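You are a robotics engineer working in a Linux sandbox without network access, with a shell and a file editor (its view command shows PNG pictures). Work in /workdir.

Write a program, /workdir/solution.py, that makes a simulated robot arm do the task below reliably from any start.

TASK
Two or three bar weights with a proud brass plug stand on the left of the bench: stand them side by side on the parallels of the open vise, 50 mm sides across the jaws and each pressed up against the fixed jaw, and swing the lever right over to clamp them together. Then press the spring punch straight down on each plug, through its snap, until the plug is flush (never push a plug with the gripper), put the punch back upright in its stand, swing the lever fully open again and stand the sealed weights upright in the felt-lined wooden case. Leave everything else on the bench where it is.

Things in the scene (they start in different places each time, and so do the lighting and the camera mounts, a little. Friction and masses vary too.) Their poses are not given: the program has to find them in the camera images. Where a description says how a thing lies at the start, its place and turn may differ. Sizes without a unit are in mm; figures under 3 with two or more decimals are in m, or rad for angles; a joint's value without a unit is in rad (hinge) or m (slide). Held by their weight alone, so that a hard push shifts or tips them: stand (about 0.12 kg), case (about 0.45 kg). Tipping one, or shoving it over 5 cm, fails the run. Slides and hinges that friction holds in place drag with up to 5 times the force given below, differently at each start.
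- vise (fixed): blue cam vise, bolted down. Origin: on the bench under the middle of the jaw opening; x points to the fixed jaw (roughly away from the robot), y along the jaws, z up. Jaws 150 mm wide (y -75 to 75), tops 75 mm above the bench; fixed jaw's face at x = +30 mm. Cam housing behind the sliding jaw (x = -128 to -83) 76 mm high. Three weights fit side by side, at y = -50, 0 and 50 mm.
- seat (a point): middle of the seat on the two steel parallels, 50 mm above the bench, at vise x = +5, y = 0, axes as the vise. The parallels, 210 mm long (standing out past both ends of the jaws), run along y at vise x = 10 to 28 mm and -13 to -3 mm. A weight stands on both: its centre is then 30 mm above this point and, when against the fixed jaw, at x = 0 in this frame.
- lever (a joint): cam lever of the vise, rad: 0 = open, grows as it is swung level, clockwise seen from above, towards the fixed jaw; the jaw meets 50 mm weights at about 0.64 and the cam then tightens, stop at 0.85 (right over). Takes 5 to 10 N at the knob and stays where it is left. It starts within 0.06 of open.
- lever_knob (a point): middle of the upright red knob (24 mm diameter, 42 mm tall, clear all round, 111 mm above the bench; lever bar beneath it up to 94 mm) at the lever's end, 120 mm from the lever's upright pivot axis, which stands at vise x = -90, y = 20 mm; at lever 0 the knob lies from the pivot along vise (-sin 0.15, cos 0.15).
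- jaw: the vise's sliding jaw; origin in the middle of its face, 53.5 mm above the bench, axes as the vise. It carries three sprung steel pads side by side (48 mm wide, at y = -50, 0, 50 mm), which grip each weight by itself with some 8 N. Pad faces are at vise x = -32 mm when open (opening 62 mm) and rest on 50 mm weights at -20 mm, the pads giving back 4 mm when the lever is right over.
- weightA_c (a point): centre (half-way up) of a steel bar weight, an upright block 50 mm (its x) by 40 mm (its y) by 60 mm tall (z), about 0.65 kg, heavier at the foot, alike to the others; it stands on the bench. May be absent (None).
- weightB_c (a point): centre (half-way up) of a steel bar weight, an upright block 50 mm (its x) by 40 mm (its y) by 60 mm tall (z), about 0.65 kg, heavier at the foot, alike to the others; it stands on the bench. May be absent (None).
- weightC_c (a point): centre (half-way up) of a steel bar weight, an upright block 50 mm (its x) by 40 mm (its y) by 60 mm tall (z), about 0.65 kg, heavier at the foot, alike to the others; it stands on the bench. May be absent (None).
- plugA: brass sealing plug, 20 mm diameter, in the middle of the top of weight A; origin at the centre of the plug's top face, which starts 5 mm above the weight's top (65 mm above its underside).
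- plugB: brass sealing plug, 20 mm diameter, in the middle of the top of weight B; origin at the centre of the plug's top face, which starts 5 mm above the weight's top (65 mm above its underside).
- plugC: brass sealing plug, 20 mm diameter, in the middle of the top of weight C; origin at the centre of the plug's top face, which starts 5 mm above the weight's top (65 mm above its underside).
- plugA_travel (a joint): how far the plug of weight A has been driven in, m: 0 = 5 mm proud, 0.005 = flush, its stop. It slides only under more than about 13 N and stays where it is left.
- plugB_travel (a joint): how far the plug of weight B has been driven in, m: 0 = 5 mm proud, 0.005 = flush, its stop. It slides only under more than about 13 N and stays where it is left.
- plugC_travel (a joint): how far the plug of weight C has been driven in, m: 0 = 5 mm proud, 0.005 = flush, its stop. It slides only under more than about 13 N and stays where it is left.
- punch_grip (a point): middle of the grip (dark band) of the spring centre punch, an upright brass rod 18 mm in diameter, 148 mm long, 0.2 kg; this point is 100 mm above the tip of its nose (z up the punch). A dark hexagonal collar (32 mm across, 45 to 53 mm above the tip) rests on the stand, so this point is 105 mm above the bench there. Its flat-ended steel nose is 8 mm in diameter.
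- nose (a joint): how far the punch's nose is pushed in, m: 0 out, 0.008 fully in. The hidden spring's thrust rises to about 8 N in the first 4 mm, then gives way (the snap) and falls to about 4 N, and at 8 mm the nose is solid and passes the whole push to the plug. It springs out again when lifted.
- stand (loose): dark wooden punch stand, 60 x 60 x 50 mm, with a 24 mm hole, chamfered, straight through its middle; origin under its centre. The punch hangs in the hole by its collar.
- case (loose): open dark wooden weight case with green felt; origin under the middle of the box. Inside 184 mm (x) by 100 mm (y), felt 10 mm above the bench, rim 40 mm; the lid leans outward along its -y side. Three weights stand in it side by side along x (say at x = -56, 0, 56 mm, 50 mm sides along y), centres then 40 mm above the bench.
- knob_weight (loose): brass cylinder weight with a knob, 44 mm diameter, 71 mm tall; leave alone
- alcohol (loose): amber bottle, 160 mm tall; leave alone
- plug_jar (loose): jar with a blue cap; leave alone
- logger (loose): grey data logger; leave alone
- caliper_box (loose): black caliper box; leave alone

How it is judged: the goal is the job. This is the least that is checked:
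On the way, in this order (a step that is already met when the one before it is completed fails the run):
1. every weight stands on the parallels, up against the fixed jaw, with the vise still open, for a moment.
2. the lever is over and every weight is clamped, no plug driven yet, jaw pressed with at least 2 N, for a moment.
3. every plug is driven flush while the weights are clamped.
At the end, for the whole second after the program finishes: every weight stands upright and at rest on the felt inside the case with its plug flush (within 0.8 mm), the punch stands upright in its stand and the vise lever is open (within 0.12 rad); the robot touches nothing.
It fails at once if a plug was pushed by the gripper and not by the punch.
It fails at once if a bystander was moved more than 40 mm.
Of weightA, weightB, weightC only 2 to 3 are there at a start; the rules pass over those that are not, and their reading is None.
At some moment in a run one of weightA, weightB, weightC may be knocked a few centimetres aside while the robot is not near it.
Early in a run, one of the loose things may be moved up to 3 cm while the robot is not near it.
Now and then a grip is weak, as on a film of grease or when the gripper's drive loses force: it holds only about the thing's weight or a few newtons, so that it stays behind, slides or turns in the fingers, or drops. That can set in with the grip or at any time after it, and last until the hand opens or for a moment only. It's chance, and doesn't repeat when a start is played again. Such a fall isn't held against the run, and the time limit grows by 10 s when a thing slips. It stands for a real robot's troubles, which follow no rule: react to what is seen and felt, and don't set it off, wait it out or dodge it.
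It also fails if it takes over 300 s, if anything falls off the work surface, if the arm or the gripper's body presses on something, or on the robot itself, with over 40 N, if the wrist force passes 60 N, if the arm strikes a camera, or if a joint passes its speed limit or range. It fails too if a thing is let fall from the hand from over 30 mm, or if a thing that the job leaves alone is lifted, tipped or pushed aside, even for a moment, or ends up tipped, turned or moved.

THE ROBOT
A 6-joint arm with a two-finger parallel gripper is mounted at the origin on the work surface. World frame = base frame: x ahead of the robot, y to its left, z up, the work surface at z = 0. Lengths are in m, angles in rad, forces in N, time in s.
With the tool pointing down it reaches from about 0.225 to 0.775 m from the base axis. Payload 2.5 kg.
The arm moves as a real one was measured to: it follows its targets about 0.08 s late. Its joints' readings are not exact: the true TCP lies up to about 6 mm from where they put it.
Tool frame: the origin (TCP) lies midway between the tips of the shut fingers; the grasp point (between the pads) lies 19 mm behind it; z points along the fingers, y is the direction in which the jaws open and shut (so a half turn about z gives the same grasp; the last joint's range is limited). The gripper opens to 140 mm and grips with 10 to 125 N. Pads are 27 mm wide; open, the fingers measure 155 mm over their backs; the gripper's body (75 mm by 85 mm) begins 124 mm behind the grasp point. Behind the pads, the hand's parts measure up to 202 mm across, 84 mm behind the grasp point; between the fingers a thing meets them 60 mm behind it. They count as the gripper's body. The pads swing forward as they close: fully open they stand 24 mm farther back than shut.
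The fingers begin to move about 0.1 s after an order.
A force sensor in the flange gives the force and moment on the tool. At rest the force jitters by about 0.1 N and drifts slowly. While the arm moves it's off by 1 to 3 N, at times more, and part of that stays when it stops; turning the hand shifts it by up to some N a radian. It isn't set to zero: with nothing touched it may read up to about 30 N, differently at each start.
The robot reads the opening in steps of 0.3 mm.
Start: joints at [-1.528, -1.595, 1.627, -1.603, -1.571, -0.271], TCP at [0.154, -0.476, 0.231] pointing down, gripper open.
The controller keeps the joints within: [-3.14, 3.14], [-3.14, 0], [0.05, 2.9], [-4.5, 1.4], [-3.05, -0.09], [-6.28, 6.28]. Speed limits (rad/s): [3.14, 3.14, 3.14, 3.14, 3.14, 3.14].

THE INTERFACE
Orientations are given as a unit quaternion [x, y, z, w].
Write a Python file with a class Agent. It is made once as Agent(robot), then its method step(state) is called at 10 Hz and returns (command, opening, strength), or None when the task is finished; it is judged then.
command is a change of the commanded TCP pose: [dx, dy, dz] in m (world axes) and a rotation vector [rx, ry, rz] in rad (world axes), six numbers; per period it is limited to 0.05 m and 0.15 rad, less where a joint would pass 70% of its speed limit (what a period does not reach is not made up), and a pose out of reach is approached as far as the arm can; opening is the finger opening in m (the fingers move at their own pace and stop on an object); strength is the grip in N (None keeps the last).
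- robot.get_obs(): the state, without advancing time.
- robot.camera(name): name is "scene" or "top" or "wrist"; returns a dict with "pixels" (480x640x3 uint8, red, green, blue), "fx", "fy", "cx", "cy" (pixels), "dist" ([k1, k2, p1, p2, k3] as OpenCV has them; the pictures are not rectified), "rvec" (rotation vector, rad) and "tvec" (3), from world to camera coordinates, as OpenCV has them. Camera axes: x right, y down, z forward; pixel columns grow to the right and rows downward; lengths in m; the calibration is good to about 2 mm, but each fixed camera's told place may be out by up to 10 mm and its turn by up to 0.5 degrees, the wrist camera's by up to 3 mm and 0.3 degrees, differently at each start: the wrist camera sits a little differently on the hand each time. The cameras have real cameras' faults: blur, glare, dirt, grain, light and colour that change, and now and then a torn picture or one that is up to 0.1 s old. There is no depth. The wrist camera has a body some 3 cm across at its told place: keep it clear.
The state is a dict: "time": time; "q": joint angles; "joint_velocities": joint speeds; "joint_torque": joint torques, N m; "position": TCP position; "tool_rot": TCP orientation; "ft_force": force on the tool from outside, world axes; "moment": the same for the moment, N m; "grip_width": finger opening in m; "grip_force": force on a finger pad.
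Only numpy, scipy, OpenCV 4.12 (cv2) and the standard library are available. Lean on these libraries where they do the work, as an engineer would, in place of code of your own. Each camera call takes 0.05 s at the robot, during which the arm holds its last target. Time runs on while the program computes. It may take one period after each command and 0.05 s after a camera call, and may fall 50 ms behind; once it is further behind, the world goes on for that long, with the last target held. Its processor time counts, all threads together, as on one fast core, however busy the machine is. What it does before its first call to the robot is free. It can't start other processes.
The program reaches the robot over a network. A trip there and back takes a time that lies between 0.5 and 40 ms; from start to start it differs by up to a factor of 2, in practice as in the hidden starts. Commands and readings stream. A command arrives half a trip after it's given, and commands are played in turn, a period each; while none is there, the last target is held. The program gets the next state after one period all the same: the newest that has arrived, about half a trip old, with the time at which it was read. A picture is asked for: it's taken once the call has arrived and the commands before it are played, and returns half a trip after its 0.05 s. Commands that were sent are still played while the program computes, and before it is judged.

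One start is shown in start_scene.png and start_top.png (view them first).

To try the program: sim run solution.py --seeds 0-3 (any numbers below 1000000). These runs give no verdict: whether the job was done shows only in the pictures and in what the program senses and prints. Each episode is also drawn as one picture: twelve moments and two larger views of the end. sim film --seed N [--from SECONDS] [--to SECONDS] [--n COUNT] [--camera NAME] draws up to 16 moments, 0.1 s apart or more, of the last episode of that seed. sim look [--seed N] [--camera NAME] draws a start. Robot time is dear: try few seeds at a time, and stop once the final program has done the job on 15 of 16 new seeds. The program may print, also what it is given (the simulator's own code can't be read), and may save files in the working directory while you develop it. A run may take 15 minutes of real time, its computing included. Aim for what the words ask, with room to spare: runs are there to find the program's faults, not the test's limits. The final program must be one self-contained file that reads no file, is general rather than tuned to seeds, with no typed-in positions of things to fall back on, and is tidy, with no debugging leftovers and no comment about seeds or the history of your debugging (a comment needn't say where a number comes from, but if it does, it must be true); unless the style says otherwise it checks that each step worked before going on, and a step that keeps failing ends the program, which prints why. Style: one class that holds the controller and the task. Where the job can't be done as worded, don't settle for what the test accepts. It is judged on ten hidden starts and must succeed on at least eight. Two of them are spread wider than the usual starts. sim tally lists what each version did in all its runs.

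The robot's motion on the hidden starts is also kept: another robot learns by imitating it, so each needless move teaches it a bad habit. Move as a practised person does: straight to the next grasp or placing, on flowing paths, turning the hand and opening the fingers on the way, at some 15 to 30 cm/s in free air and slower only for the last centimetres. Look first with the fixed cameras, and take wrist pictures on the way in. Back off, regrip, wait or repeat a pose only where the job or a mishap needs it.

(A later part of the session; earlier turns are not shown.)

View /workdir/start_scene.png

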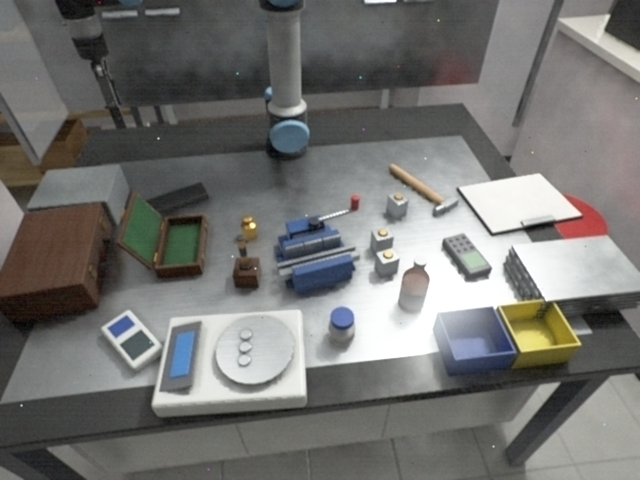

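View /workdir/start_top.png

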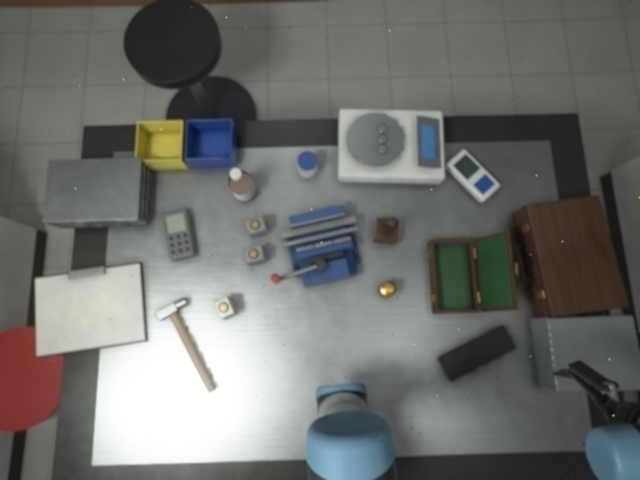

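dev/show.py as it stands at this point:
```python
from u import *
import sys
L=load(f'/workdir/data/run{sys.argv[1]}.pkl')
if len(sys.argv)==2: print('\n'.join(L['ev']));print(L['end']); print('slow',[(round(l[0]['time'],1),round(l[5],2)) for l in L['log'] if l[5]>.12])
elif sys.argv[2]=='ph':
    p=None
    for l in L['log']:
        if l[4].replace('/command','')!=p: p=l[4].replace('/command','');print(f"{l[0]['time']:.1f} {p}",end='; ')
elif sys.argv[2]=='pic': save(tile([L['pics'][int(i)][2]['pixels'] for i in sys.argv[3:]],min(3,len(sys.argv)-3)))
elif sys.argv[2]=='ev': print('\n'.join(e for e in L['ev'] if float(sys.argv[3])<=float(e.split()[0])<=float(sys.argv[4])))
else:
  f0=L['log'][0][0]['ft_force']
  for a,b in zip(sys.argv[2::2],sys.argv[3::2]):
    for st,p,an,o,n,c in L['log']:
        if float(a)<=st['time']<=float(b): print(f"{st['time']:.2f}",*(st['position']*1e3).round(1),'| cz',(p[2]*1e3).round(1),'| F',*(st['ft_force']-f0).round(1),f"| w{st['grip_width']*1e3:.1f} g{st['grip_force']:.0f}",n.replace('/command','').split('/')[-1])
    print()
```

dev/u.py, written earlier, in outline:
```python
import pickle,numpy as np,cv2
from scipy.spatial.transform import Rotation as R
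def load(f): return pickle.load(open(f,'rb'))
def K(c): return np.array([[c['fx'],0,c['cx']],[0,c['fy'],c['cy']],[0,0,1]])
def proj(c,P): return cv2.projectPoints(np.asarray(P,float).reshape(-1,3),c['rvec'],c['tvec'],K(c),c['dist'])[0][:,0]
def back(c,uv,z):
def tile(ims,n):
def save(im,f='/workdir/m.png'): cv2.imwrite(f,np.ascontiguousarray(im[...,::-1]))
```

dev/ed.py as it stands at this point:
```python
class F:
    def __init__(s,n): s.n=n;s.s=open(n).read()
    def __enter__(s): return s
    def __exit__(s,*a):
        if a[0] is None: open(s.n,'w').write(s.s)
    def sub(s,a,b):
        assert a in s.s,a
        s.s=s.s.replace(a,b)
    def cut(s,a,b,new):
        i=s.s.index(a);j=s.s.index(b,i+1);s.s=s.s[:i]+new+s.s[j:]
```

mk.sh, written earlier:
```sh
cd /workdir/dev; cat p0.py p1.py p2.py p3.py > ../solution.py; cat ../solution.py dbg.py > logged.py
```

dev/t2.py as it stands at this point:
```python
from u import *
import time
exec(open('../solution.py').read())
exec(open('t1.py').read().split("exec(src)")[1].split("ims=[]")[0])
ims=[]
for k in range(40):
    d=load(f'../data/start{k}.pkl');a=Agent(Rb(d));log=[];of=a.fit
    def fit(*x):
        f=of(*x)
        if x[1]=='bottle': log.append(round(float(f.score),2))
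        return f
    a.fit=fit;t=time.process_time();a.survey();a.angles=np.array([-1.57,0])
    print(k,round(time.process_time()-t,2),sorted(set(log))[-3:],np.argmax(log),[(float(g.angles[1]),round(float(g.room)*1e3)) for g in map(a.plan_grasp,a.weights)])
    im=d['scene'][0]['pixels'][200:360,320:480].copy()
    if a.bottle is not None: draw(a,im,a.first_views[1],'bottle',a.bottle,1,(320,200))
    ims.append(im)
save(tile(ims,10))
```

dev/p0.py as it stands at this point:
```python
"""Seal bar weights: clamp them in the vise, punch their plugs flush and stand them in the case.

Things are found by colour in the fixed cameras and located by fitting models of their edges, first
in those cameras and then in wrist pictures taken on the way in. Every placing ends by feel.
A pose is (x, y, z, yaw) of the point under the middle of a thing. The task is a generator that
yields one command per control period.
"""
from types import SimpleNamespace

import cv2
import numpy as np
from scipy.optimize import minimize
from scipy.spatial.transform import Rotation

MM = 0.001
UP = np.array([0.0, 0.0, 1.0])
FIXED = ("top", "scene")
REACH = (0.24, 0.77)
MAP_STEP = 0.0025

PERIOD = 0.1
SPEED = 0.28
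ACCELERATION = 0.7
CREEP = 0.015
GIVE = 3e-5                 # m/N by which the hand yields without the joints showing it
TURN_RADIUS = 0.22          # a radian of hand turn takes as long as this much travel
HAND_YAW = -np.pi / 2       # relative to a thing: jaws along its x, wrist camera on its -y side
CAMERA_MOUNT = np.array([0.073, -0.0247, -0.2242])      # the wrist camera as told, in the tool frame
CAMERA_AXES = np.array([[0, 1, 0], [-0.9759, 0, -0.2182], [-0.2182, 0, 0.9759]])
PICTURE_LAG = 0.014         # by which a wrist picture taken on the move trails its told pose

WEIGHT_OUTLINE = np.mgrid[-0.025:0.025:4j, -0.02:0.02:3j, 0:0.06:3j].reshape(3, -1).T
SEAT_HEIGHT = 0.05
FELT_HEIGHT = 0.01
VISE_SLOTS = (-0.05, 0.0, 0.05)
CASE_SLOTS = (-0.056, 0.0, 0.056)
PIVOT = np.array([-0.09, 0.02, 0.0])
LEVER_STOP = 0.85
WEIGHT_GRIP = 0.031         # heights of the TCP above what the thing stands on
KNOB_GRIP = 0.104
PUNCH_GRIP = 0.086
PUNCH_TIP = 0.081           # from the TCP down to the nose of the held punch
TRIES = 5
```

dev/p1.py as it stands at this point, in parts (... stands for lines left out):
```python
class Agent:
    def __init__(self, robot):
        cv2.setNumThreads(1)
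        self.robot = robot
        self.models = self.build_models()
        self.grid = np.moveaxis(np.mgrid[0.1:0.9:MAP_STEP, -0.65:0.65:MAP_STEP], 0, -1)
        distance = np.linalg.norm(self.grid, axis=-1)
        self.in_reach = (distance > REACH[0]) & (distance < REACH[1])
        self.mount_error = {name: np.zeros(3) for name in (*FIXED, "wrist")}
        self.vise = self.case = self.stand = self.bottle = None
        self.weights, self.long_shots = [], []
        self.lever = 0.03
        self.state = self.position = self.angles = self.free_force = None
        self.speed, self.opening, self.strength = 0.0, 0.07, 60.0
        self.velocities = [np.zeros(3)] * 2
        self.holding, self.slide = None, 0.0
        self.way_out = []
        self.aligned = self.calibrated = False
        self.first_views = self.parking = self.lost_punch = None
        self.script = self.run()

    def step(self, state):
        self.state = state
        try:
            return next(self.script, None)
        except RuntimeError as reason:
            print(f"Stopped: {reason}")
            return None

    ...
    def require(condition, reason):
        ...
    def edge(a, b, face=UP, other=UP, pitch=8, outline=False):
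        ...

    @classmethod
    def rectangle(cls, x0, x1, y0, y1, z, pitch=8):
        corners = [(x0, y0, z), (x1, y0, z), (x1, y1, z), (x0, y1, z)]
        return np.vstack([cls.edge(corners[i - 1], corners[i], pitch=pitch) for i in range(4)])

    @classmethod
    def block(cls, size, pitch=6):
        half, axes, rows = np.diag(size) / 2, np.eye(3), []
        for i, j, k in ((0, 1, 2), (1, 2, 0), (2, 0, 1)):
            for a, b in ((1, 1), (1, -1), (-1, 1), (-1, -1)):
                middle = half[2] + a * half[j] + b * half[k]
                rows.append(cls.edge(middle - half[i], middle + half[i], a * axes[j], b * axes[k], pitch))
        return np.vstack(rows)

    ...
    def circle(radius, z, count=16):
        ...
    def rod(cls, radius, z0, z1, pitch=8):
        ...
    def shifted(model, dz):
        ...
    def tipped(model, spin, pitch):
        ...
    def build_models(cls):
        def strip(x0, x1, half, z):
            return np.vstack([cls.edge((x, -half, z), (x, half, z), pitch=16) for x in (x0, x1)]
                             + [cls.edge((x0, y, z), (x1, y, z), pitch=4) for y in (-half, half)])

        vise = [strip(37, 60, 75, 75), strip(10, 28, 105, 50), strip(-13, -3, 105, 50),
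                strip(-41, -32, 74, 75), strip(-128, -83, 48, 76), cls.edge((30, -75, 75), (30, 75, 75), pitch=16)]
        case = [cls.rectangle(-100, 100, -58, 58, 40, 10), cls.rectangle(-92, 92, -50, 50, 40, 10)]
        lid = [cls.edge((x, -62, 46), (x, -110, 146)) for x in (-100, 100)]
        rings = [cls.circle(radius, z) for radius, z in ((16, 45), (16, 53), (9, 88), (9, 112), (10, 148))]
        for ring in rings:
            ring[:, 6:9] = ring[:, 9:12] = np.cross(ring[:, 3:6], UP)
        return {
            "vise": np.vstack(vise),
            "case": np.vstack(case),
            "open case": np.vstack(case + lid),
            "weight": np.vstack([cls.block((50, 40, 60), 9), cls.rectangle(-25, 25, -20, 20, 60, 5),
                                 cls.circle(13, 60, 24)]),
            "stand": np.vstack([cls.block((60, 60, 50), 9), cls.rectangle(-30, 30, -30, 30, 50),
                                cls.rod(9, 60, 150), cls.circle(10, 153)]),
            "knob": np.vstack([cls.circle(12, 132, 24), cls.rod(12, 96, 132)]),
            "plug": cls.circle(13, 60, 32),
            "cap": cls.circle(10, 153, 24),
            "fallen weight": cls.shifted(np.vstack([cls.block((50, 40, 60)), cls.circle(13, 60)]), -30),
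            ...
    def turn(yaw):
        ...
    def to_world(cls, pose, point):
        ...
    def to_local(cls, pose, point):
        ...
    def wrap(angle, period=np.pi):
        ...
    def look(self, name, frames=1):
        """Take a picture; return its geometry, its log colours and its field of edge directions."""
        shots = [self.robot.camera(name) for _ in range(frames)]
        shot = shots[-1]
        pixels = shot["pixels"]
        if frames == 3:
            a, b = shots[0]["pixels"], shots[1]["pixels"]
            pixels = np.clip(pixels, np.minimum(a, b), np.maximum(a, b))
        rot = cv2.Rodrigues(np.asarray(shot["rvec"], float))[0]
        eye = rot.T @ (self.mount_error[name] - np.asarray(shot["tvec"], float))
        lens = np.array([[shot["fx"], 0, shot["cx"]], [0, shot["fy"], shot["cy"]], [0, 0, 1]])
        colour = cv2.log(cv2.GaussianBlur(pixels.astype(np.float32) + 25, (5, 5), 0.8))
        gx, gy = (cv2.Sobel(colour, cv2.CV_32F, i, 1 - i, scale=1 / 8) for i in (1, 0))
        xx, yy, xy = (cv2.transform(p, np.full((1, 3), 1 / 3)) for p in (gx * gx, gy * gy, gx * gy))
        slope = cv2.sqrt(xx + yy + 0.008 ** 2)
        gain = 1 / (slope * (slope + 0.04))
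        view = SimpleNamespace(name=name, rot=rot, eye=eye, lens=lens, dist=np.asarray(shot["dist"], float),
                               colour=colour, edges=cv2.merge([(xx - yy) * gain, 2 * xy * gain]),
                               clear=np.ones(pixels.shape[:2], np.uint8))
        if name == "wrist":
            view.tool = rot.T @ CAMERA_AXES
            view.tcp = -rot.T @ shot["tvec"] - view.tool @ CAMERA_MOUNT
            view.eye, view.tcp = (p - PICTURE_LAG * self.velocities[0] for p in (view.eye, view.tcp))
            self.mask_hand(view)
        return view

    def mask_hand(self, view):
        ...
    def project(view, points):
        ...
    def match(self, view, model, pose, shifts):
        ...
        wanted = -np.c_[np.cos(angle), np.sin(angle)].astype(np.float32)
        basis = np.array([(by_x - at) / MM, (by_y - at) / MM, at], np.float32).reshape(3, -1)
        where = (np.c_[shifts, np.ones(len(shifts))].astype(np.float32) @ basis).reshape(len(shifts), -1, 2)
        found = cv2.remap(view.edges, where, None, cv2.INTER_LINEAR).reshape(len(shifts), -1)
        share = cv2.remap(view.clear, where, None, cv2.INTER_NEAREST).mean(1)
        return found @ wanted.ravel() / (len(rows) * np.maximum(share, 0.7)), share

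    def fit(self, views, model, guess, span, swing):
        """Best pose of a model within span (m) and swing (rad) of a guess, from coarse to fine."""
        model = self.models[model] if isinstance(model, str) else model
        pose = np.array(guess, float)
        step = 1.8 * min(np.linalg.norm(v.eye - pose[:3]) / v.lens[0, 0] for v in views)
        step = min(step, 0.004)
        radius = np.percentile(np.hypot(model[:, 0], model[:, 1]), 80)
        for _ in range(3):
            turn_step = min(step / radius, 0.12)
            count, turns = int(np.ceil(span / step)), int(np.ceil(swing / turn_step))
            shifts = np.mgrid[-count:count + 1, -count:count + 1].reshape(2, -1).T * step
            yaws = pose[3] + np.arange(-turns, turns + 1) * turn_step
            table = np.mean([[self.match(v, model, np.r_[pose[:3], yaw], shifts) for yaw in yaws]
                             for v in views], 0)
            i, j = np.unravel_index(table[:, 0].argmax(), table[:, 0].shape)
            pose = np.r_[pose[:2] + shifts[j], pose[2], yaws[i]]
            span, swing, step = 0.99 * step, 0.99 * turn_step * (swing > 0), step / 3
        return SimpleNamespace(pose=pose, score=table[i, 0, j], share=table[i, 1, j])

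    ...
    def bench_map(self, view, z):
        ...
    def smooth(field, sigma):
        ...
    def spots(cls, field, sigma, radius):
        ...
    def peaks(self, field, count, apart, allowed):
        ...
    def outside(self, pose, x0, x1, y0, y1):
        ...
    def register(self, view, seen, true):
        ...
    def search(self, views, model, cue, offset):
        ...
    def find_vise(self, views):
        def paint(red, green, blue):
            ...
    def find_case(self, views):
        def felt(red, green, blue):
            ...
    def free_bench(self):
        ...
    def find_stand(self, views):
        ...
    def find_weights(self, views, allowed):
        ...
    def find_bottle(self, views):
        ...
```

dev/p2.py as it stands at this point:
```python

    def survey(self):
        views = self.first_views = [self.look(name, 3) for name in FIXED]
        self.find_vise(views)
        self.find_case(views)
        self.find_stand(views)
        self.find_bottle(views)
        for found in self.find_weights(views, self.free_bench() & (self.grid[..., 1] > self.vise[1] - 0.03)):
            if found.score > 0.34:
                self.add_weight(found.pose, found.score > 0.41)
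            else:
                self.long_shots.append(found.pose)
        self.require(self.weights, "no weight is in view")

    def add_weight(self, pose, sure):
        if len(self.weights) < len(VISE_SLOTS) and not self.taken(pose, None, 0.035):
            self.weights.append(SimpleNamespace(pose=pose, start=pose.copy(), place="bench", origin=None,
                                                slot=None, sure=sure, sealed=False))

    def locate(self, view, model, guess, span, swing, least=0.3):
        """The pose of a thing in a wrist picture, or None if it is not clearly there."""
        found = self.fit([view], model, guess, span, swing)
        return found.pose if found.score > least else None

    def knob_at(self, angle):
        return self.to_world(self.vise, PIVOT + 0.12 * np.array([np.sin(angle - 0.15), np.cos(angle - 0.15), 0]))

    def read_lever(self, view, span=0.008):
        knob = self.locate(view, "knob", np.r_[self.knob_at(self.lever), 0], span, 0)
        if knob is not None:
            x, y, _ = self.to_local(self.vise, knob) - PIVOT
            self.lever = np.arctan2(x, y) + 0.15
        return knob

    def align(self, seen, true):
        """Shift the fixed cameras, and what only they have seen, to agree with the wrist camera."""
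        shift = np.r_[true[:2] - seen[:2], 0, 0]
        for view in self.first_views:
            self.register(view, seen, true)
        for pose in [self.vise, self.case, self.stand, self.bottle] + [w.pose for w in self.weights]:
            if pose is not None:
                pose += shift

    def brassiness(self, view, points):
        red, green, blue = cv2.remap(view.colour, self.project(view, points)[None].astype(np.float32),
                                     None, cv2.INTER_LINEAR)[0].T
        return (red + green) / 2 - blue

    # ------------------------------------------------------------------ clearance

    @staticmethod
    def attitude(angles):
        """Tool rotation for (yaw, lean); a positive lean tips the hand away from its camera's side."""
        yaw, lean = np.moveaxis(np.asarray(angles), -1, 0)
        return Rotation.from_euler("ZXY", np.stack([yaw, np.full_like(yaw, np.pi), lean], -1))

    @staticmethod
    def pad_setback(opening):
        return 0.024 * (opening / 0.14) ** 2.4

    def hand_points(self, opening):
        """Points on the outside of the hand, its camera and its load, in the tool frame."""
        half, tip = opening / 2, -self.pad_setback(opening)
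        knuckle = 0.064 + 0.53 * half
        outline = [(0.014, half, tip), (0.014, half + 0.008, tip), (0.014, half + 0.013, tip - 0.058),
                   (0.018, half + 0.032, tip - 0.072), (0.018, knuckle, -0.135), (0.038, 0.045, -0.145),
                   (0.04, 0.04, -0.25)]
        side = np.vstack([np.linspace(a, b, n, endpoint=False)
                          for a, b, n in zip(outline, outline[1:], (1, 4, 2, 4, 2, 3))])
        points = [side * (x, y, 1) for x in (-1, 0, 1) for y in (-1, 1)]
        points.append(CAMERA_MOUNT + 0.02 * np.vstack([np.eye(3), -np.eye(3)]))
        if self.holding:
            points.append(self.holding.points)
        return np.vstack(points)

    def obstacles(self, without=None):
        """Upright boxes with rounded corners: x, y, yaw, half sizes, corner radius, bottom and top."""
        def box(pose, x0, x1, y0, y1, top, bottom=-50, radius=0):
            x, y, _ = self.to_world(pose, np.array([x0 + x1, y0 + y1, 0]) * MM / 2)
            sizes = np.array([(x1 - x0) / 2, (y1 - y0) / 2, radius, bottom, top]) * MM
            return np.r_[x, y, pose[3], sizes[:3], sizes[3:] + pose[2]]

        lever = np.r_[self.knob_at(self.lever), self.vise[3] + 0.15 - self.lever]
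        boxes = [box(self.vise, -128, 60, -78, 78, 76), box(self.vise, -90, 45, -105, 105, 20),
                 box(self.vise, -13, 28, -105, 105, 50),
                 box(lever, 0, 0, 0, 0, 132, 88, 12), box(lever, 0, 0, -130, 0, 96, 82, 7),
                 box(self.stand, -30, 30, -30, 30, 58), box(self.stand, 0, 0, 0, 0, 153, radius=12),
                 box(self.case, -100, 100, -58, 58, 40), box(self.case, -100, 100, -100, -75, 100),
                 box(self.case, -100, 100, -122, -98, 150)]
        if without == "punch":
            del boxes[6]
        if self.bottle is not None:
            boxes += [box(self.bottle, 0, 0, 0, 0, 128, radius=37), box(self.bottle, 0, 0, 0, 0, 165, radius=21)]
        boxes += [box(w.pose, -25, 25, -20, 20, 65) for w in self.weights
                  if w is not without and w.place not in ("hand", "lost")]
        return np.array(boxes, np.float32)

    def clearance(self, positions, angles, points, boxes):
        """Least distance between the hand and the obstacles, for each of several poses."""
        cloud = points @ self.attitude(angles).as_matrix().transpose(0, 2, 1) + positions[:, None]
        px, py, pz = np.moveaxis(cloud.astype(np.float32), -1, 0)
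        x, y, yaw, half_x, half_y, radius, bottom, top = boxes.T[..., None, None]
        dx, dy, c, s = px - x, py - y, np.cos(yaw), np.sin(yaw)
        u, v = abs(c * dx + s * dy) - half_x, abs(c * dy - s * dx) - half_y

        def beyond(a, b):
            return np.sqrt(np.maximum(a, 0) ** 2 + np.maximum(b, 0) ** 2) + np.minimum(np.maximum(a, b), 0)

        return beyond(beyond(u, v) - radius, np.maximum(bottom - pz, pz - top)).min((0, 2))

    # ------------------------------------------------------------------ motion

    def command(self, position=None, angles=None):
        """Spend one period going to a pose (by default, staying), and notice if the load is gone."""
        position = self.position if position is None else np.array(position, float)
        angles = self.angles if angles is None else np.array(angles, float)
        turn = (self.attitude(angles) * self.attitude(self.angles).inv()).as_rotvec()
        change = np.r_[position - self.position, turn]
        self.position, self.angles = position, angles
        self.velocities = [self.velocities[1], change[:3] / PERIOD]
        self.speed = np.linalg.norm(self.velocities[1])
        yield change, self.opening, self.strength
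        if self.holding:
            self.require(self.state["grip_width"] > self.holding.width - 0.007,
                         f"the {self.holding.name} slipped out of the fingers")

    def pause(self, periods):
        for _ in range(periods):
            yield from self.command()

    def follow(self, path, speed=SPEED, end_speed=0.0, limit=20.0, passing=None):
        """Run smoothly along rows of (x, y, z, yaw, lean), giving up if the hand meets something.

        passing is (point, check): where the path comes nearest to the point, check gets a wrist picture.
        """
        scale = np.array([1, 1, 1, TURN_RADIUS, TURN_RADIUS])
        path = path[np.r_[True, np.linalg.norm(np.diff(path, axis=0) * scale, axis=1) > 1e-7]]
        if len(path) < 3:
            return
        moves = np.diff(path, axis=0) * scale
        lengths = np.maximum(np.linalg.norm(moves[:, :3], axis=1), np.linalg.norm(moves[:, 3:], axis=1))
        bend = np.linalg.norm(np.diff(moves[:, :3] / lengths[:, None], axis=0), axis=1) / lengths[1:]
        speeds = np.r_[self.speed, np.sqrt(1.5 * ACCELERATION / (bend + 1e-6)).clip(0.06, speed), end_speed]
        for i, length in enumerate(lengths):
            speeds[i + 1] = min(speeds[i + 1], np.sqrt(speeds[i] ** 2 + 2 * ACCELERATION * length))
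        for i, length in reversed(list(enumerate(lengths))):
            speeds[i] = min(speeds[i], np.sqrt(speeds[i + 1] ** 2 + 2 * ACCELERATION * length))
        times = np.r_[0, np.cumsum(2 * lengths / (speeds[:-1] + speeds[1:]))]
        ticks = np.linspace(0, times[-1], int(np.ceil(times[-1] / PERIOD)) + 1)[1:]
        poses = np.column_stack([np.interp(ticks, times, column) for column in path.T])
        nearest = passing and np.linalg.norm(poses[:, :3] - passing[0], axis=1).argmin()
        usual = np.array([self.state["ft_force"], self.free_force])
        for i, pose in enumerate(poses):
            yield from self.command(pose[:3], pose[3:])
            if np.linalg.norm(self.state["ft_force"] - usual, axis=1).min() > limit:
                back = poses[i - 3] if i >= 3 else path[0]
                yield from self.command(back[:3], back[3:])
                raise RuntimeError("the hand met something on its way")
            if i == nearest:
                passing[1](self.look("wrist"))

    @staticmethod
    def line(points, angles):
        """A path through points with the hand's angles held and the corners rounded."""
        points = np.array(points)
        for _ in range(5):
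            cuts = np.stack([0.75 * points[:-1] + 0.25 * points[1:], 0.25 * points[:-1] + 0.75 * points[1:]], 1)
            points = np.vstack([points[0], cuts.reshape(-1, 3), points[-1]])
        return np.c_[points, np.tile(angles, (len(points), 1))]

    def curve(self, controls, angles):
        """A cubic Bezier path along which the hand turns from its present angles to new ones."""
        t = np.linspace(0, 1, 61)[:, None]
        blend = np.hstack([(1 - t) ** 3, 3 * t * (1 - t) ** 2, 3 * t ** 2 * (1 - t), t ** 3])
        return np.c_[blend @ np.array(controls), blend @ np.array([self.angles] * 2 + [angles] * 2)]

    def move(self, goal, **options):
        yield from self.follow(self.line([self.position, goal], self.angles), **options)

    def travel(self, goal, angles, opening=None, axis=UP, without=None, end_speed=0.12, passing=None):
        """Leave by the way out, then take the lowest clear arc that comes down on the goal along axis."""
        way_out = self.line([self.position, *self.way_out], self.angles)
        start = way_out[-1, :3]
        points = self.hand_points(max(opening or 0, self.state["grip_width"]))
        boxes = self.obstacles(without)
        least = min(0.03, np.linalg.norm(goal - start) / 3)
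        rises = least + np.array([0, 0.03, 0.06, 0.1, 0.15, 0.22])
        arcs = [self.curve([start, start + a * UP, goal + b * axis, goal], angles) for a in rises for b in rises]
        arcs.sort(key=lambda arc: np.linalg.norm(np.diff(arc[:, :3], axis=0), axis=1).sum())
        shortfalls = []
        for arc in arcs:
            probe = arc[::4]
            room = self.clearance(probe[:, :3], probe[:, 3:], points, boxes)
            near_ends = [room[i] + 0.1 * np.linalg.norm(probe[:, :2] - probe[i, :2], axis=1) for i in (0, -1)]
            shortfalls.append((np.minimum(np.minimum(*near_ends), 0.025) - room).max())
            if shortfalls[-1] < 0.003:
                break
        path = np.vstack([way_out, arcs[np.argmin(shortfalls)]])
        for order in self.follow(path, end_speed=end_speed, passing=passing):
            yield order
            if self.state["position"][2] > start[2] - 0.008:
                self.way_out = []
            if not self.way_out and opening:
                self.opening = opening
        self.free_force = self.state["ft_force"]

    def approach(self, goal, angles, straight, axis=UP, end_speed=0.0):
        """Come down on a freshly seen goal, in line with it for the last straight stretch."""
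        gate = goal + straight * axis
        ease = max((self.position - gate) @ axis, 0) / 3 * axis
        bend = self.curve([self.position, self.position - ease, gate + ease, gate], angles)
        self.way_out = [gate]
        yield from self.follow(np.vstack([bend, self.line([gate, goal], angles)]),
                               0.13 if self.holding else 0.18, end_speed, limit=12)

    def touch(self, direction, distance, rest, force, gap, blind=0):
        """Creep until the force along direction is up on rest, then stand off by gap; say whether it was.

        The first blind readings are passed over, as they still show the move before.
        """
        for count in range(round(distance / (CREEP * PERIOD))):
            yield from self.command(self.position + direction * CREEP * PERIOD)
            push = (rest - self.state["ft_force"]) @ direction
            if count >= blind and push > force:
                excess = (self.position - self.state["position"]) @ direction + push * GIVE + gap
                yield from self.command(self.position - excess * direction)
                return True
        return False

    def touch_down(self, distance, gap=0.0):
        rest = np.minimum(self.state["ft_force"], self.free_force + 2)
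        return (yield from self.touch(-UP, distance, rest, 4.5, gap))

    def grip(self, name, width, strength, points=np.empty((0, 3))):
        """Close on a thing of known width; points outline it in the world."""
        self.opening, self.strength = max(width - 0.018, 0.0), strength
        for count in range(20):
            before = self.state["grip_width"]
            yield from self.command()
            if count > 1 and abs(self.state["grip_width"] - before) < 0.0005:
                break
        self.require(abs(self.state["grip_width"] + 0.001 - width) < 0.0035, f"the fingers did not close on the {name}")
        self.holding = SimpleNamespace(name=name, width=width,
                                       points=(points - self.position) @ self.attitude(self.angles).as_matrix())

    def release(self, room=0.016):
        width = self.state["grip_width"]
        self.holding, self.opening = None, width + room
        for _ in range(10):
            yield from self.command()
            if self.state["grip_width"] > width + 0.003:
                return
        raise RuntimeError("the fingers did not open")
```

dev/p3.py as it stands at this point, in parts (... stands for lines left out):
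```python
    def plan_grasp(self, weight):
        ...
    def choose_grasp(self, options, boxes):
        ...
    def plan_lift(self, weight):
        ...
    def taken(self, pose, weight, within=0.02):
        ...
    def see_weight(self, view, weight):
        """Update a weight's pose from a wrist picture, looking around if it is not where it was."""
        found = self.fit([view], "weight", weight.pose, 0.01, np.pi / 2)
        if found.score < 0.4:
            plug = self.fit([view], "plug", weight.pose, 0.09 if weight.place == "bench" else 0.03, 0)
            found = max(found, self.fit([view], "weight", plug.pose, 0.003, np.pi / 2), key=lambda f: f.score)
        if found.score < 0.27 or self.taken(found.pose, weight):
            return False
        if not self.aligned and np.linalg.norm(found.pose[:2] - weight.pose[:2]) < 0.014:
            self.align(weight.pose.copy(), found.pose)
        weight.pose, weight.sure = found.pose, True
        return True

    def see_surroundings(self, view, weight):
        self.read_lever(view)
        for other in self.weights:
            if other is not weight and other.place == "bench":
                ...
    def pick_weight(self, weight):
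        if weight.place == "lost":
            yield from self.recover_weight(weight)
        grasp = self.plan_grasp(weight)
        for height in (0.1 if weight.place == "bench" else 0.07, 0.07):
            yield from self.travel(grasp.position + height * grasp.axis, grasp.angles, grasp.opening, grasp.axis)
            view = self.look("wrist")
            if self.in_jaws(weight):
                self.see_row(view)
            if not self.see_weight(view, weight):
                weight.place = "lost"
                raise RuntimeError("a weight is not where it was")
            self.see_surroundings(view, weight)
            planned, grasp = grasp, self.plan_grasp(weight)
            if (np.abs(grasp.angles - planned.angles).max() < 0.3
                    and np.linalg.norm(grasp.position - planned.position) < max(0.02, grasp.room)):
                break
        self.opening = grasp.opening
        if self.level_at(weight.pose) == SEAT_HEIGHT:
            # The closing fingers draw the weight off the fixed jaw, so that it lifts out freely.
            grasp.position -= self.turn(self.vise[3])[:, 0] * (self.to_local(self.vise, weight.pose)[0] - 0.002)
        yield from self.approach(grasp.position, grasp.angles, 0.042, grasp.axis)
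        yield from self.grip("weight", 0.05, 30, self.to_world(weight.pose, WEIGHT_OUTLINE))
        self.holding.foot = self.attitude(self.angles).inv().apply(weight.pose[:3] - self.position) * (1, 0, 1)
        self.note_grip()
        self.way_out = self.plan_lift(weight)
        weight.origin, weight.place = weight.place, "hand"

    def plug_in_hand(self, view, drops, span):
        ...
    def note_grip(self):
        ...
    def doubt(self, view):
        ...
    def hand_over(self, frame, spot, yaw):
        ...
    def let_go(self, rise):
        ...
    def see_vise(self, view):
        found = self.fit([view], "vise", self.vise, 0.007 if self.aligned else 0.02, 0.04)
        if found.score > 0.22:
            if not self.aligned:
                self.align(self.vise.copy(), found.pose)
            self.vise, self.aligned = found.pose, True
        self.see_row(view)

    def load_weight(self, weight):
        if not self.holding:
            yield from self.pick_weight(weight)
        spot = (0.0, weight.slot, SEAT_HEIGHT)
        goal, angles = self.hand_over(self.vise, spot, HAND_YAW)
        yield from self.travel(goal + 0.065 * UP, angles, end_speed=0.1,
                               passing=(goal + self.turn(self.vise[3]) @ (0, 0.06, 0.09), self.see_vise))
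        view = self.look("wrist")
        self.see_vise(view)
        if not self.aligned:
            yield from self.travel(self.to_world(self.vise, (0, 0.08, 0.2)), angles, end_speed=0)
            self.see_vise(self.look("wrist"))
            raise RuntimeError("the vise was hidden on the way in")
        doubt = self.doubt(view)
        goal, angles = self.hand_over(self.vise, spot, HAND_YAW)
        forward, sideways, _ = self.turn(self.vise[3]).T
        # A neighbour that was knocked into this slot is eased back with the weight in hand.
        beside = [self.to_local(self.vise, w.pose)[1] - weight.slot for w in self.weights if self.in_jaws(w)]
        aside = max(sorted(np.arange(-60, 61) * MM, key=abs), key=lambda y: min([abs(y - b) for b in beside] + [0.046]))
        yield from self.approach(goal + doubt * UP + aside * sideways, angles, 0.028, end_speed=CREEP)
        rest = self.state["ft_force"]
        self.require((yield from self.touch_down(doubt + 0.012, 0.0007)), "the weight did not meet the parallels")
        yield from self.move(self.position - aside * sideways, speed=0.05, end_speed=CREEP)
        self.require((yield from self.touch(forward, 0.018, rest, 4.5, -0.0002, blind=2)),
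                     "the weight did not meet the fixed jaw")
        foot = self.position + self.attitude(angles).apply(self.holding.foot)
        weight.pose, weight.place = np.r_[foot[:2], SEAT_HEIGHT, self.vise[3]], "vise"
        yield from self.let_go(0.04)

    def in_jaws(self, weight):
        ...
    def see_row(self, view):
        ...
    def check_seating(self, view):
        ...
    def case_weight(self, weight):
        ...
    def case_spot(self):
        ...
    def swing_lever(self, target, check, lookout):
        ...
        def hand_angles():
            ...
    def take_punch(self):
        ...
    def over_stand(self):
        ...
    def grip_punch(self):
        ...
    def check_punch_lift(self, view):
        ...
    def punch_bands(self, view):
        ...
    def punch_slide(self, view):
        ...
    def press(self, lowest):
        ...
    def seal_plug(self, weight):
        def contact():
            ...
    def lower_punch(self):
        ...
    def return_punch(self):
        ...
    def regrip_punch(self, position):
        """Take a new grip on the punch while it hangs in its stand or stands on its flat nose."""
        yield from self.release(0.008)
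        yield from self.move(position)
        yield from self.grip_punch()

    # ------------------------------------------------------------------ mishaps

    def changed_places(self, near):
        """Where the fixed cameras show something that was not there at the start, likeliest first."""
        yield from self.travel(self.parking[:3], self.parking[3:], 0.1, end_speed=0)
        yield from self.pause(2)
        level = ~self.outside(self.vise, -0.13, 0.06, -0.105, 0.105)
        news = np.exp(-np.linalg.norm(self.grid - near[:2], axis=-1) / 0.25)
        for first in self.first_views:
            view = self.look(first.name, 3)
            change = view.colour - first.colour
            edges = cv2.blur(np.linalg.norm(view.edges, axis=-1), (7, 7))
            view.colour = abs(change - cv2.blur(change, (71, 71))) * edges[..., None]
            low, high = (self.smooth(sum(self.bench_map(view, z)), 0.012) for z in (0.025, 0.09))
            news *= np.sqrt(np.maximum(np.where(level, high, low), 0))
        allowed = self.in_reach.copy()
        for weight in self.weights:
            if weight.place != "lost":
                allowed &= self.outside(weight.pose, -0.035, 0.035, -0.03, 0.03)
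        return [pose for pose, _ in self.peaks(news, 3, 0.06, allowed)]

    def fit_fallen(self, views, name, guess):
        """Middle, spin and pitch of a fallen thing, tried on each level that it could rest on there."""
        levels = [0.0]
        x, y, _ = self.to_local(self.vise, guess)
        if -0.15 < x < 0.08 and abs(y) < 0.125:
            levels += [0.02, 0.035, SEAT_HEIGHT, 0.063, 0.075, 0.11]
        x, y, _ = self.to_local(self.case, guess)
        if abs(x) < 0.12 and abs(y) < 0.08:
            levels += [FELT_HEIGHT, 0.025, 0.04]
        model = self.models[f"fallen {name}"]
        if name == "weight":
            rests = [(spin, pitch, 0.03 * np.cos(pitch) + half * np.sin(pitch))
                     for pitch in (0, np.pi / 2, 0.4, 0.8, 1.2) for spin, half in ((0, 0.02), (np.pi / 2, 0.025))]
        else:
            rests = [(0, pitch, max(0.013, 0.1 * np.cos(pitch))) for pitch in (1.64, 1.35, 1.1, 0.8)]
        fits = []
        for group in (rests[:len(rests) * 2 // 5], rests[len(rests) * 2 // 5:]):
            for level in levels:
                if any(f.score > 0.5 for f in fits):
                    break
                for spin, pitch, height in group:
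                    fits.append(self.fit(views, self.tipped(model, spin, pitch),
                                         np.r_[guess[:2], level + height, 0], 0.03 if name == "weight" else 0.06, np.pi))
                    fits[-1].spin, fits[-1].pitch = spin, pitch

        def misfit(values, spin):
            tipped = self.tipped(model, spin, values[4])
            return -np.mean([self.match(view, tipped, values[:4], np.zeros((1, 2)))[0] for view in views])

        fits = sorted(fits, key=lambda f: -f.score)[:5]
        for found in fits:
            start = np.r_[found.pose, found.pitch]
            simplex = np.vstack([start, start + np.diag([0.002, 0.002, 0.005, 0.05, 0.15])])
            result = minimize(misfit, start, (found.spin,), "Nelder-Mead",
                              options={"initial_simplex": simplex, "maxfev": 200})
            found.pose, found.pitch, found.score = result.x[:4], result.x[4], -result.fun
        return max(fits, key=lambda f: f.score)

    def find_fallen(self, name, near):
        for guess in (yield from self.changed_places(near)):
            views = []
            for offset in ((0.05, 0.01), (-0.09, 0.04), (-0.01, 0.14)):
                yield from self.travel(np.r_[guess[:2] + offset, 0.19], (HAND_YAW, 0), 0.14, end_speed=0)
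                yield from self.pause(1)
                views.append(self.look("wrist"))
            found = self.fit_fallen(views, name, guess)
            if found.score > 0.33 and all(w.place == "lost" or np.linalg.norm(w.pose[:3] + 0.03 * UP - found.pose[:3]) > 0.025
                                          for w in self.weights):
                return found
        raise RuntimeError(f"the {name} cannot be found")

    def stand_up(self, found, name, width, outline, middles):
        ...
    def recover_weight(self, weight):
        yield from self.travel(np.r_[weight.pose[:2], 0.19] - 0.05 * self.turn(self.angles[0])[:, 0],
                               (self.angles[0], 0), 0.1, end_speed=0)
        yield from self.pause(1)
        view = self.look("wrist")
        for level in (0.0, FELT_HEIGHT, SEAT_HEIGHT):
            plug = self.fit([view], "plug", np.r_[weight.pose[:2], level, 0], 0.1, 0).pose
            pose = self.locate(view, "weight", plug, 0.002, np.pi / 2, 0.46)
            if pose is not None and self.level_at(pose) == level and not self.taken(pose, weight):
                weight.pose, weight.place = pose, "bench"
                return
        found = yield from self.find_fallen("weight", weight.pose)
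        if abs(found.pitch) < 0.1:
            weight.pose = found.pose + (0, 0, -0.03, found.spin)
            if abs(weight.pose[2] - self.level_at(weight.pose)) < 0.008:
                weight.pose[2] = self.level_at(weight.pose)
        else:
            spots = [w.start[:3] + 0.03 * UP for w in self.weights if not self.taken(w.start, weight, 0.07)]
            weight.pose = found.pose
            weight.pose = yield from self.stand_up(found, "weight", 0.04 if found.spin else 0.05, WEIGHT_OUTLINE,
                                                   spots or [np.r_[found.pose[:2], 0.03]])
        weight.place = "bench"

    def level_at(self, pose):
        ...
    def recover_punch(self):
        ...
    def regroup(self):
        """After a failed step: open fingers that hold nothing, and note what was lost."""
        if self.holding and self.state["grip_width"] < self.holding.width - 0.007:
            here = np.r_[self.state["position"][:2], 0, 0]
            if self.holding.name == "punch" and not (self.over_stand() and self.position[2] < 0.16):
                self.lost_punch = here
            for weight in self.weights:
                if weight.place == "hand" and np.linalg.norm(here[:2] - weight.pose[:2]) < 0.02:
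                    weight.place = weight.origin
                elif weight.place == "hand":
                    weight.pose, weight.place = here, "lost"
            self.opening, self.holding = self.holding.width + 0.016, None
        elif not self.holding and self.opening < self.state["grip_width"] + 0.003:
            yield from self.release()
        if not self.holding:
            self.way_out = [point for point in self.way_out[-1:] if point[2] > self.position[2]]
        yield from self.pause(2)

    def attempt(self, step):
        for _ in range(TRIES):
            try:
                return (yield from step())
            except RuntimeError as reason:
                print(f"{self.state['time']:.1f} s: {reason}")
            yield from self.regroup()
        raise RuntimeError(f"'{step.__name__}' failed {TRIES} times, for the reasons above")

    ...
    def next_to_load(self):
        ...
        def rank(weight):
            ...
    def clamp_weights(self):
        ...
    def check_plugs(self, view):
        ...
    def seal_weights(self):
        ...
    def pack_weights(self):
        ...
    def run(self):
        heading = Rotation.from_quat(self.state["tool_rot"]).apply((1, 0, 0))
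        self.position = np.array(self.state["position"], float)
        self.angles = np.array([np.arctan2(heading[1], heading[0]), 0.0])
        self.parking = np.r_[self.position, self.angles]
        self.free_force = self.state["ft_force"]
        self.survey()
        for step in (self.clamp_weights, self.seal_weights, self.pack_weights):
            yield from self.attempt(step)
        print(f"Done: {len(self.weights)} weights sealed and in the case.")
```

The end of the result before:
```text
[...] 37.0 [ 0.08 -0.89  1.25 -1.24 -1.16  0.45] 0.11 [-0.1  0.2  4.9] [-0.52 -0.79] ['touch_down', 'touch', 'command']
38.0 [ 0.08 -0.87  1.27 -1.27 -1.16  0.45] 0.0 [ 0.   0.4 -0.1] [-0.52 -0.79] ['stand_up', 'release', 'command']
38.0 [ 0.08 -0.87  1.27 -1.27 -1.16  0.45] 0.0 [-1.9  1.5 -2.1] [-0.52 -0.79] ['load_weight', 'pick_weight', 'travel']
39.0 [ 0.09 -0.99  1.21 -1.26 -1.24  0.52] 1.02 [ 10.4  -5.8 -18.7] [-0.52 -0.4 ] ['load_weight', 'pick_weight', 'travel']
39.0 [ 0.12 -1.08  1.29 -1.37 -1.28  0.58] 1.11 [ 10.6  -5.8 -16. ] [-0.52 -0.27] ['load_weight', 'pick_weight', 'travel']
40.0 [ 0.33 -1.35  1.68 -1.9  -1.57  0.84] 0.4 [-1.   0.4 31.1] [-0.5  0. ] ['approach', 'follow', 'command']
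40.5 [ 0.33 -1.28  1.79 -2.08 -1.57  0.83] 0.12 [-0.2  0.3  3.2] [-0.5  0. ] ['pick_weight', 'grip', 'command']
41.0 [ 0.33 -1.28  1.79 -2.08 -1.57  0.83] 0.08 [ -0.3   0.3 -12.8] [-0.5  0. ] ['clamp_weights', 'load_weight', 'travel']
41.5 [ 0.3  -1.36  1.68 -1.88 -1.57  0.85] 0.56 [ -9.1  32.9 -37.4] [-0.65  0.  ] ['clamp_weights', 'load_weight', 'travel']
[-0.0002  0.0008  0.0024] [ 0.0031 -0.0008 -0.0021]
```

```bash
cd /workdir/dev; python3 show.py 20 ev 4 16 | grep -v -e knob -e '0.00 0.00'; cat > lag.py <<'E'
from u import *
exec(open('../solution.py').read())
class Rb:
    def camera(s,n): return s.c
for k in (11,12,13,14,15,16,17,19):
  L=load(f'../data/run{k}.pkl');r=Rb();a=Agent(r);T=np.array([l[0]['time'] for l in L['log']]);P=np.array([np.r_[l[1],l[2]] for l in L['log']]);V=L['end']['vise'];a.mount_error=L['end']['me'];out=[]
  for lag in (0,.007,.014,.021,.028):
    E=[]
    for t,n,c,st,me in L['pics']:
      if n!='wrist': continue
      i=np.searchsorted(T,t-1e-6);r.c=c;a.state=st;v=a.look('wrist')
      if np.linalg.norm(v.tcp[:2]-V[:2])>.13: continue
      vel=(P[i-2]-P[i-3])/.1;M=(a.attitude(P[i-2,3:]-lag*vel[3:])*a.attitude(P[i-2,3:]).inv()).as_matrix()
      v.eye=v.tcp-lag*vel[:3]+M@(v.eye-v.tcp);v.rot=v.rot@M.T
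      f=a.fit([v],'vise',V,.008,.04)
      if f.score>.25: E.append(f.pose-V)
    out.append((np.std(E,0)[[0,1,3]]*1e3).round(1))
  print(k,len(E),*out)
E
python3 lag.py
```

```text
4.4 fit 6 wrist weight 0.42 1.00 [0.5991 0.2708 0.     0.2078] [-4.1 -4.   0.  32.2]
4.4 fit 6 wrist weight 0.12 0.19 [0.3986 0.2993 0.     1.9106] [  -1.    -4.1    0.  1352.2]
4.4 fit 6 wrist weight 0.39 1.00 [ 0.4265  0.1454  0.     -0.36  ] [-1.3 -1.3  0.   0. ]
4.4 fit 6 wrist bottle 0.46 1.00 [0.7042 0.2675 0.     0.    ] [2.8 2.1 0.  0. ]
4.4 grasp [-1.363  0.45 ] 0.074 room 0.0112 cost -0.9
5.8 fit 7 wrist plug 0.81 1.00 [0.5972 0.2712 0.0005 0.    ] [-2.2  0.4  0.   0. ]
6.9 fit 8 wrist vise 0.44 0.61 [ 0.6386  0.1035  0.     -0.0826] [ 3.8  5.1  0.  14.4]
6.9 row 8 0 -13:0.13 32:0.11 -60:0.07 72:0.00 moved [0, 0, 0]
7.4 fit 9 wrist vise 0.08 0.24 [ 0.6353  0.1005  0.     -0.0568] [-3.3 -2.9  0.  25.9]
7.4 row 9 0 -22:0.12 -68:0.09 -104:0.01 -105:0.00 moved [0, 0, 0]
7.4 doubt 10.0
9.7 grasp [-1.0124  0.    ] 0.074 room 0.0949 cost -0.5
9.7 grasp [-1.9308  0.    ] 0.074 room 0.0318 cost -1.2
9.7 grasp [-1.9308  0.    ] 0.074 room 0.0318 cost -1.2
11.2 fit 10 wrist weight 0.60 1.00 [ 0.4324  0.149   0.     -0.3654] [ 0.9 -2.7  0.  -5.4]
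11.2 fit 10 wrist weight 0.19 0.27 [0.3999 0.3048 0.     2.093 ] [  -3.4   -3.8    0.  1534.6]
11.2 grasp [-1.9362  0.    ] 0.074 room 0.0308 cost -1.9
12.4 fit 11 wrist plug 0.77 0.84 [0.4318 0.1481 0.0002 0.    ] [-0.7 -1.   0.   0. ]
13.7 fit 12 wrist vise 0.47 0.67 [ 0.637   0.0992  0.     -0.0704] [-1.7 -4.3  0.  12.3]
13.7 row 12 1 -45:0.67 -81:0.21 -4:0.14 32:0.06 moved [0, 0, 0]
14.0 fit 13 wrist vise 0.43 0.70 [ 0.6384  0.0976  0.     -0.0805] [  1.4  -1.6   0.  -10.2]
14.0 row 13 1 -44:0.65 -81:0.14 19:0.13 55:0.06 moved [0, 0, 0]
14.0 doubt 3.2
16.0 grasp [-1.0124  0.    ] 0.074 room 0.0979 cost -0.9
16.0 grasp [-1.0124  0.    ] 0.074 room 0.0979 cost -0.9
11 11 [1.1 1.9 8.1] [1.2 2.1 7.9] [1.5 2.8 8.2] [1.8 3.8 9.3] [2.2 4.6 9.8]
12 10 [1.3 0.8 6.1] [1.6 1.1 5. ] [1.9 2.  5.2] [2.5 3.  9.1] [ 2.9  4.1 10.7]
13 21 [1.  1.7 6.7] [1.1 0.9 5.6] [1.3 1.3 5.3] [1.7 2.3 6.2] [2.1 3.8 9. ]
14 13 [0.9 0.7 8.2] [1.1 0.9 7.8] [1.4 1.4 8.9] [1.7 2.  9.8] [ 1.8  2.8 10.2]
15 13 [0.8 1.  5.6] [1. 1. 7.] [1.3 1.8 7.7] [1.7 2.6 9.1] [ 2.1  3.6 10.6]
16 22 [0.8 0.6 5.6] [0.9 0.6 5.3] [1.2 1.2 6.1] [1.7 1.8 7. ] [2.2 2.4 8.8]
17 12 [1.1 0.6 7.6] [1.4 0.7 7.4] [1.8 1.6 8. ] [2.2 2.8 5.8] [2.7 3.6 9.7]
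19 17 [0.9 1.  6.6] [1.1 1.2 4.6] [1.5 1.6 5.2] [1.9 2.3 6.7] [2.4 3.  8.7]
```

```bash
cd /workdir/dev; python3 - <<'E'
from ed import F
with F('p0.py') as f:
    f.cut("PICTURE_LAG","\nWEIGHT_OUTLINE","")
    f.sub("HAND_YAW =","LEAN_RADIUS = 0.45          # and a radian of lean as this much\nHAND_YAW =")
with F('p1.py') as f:
    f.cut("            view.eye, view.tcp = (p","            self.mask_hand","")
    f.sub("        self.velocities = [np.zeros(3)] * 2\n","")
    f.sub("self.angles = self.free_force","self.angles = self.rotation = self.free_force")
    f.sub("def fit(self, views, model, guess, span, swing):","def fit(self, views, model, guess, span, swing, pixels=1.8, rounds=3):")
    f.sub("step = 1.8 * min","step = pixels * min")
    f.sub("        for _ in range(3):\n            turn_step","        for _ in range(rounds):\n            turn_step")
    f.sub("cls.block((50, 40, 60)), cls.circle(13, 60)","cls.block((50, 40, 60), 8), cls.circle(13, 60)")
    f.sub("def block(cls, size, pitch=6)","def block(cls, size, pitch)")
with F('p2.py') as f:
    f.cut("        turn = (self.attitude(angles)","        yield change",'''        rotation = self.attitude(angles)
        change = np.r_[position - self.position, (rotation * self.rotation.inv()).as_rotvec()]
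        self.position, self.angles, self.rotation = position, angles, rotation
        self.speed = np.linalg.norm(change[:3]) / PERIOD
''')
    f.sub("    def follow(",'''    def take_bearings(self):
        """With the arm at rest, count further moves from where it really is."""
        self.position = np.array(self.state["position"], float)
        self.rotation = Rotation.from_quat(self.state["tool_rot"])

    def follow(''')
with F('p3.py') as f:
    f.cut("        if not self.aligned and np.linalg","        weight.pose, weight.sure = found.pose, True","")
    f.sub("grasp.angles, grasp.opening, grasp.axis)\n","grasp.angles, grasp.opening, grasp.axis,\n                                   passing=None if self.aligned else (self.vise[:3] + 0.2 * UP, self.see_vise))\n")
    f.sub('''found.pose, True
        self.see_row(view)
''','''found.pose, True
        elif self.aligned and found.score > max(0.3 * found.share, 0.06):
            # Mostly hidden by the hand, its long edges still tell where the jaws are.
            across = self.to_local(self.vise, self.fit([view], "vise", self.vise, 0.004, 0).pose)[0]
            self.vise[:3] = self.to_world(self.vise, (across, 0, 0))
        self.see_row(view)
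''')
    f.sub("0.007 if self.aligned else 0.02","0.009 if self.aligned else 0.022")
    f.sub('''        yield from self.travel(goal + 0.065 * UP, angles, end_speed=0.1,
                               passing=(goal + self.turn(self.vise[3]) @ (0, 0.06, 0.09), self.see_vise))''','''        lookout = (goal + self.turn(self.vise[3]) @ (0, 0.06, 0.09), self.see_vise)
        yield from self.travel(goal + 0.065 * UP, angles, end_speed=0.1,
                               passing=lookout if angles[1] > 0 or any(map(self.in_jaws, self.weights)) else None)''')
    f.sub('''0.1, end_speed=0)
        yield from self.pause(2)
        level''','''0.1, end_speed=0)
        level''')
    f.sub("self.outside(weight.pose, -0.035, 0.035, -0.03, 0.03)","self.outside(weight.pose, -0.035, 0.035, -0.035, 0.035)")
    f.cut("        fits = []\n        for group","        def misfit",'''        soft = [SimpleNamespace(**{**vars(v), "edges": cv2.GaussianBlur(v.edges, (0, 0), 1.5)}) for v in views]
        fits = []
        for level in levels:
            for spin, pitch, height in rests:
                found = self.fit(soft, self.tipped(model, spin, pitch), np.r_[guess[:2], level + height, 0],
                                 0.036 if name == "weight" else 0.06, np.pi, pixels=4, rounds=2)
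                found.spin, found.pitch = spin, pitch
                fits.append(found)

''')
    f.sub("-f.score)[:5]","-f.score)[:8]")
    f.cut("                views.append(self.look","                return found",'''                views.append(self.look_past_weights())
            found = self.fit_fallen(views, name, guess)
            if found.score > 0.31:
''')
    f.sub('''0.14, end_speed=0)
                yield from self.pause(1)
''','''0.14, end_speed=0)
                yield from self.pause(2)
                self.take_bearings()
''')
    f.sub("    def changed_places",'''    def look_past_weights(self):
        """A wrist picture with the tops of the weights that are accounted for blanked."""
        view = self.look("wrist")
        top = WEIGHT_OUTLINE * (1.15, 1.15, 0) + 0.06 * UP
        for weight in self.weights:
            if weight.place != "lost":
                hull = cv2.convexHull(self.project(view, self.to_world(weight.pose, top)).astype(np.int32))
                cv2.fillConvexPoly(view.edges, hull, (0, 0))
        return view

    def changed_places''')
    f.sub('''        view = self.look("wrist")
        for level in (0.0''','''        view = self.look_past_weights()
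        for level in (0.0''')
    f.sub('''self.position[2]]
        yield from self.pause(2)
''','''self.position[2]]
        yield from self.pause(3)
        if np.linalg.norm(self.state["position"] - self.position) > 0.004:
            self.take_bearings()
''')
    f.sub('''        heading = Rotation.from_quat(self.state["tool_rot"]).apply((1, 0, 0))
        self.position = np.array(self.state["position"], float)
''','''        self.take_bearings()
        heading = self.rotation.apply((1, 0, 0))
''')
    f.sub('''        for _ in range(TRIES):
            try:
                return (yield from step())''','''        for count in range(TRIES):
            try:
                if count:
                    yield from self.regroup()
                return (yield from step())''')
    f.sub('''{reason}")
            yield from self.regroup()
''','''{reason}")
''')
E
sh mk.sh; echo '[["punch",1,0.03],["punch",1,0.08],["weight",2,0.1],["weight",4,0.27]]' > plan.json; cd ..; rm -f data/claim*; time sim run dev/dropping.py --seeds 20-23
```

```text
seed 20: ran (80.08 s, 23.67 s of it while the program computed)
  peaks (forces smoothed over 0.04 s; joint_speed as a share of its limit): {'wrist_N': 15.92, 'joint_speed': 0.4}
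  printed:
    plan ['punch', 1, 0.03]
    drop 31.5833 [ 0.4372 -0.1714  0.1856]
    32.1 s: the punch slipped out of the fingers
    64.5 s: there is no room to grip the fallen punch
    67.4 s: the fingers did not open
    75.5 s: there is no room to grip the fallen punch
    78.6 s: the fingers did not open
    Stopped: 'seal_weights' failed 5 times, for the reasons above
    run file 22
seed 21: ran (177.41 s, 105.77 s of it while the program computed)
  peaks (forces smoothed over 0.04 s; joint_speed as a share of its limit): {'wrist_N': 24.0, 'joint_speed': 0.35}
  printed:
    plan ['punch', 1, 0.08]
    5.8 s: the weight slipped out of the fingers
    drop 34.8667 [ 0.5664 -0.1185  0.2262]
    35.4 s: the punch slipped out of the fingers
    88.1 s: the punch cannot be found
    108.2 s: the fingers did not open
    163.1 s: the punch cannot be found
    175.9 s: the fingers did not open
    Stopped: 'seal_weights' failed 5 times, for the reasons above
    run file 23
seed 22: ran (58.68 s, 18.68 s of it while the program computed)
  peaks (forces smoothed over 0.04 s; joint_speed as a share of its limit): {'wrist_N': 15.24, 'joint_speed': 0.31}
  printed:
    plan ['weight', 2, 0.1]
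    4.1 s: a weight is not where it was
    drop 15.6667 [0.5412 0.1597 0.1894]
    16.2 s: the weight slipped out of the fingers
    26.8 s: there is no room to grip the fallen weight
    37.0 s: the fingers did not open
    47.6 s: there is no room to grip the fallen weight
    Stopped: 'clamp_weights' failed 5 times, for the reasons above
    run file 21
seed 23: stopped at 8.03 s: the force at the wrist passed 60 N (8.03 s, 0.17 s of it while the program computed)
  peaks (forces smoothed over 0.04 s; joint_speed as a share of its limit): {'wrist_N': 61.55, 'joint_speed': 0.41}
  printed:
    plan ['weight', 4, 0.27]
seed 20 drawn, picture: /workdir/pics/film_67_20.png
seed 21 drawn, picture: /workdir/pics/film_67_21.png
seed 22 drawn, picture: /workdir/pics/film_67_22.png
seed 23 drawn, picture: /workdir/pics/film_67_23.png
4 run

real	4m41.439s
user	0m0.030s
sys	0m0.000s
```

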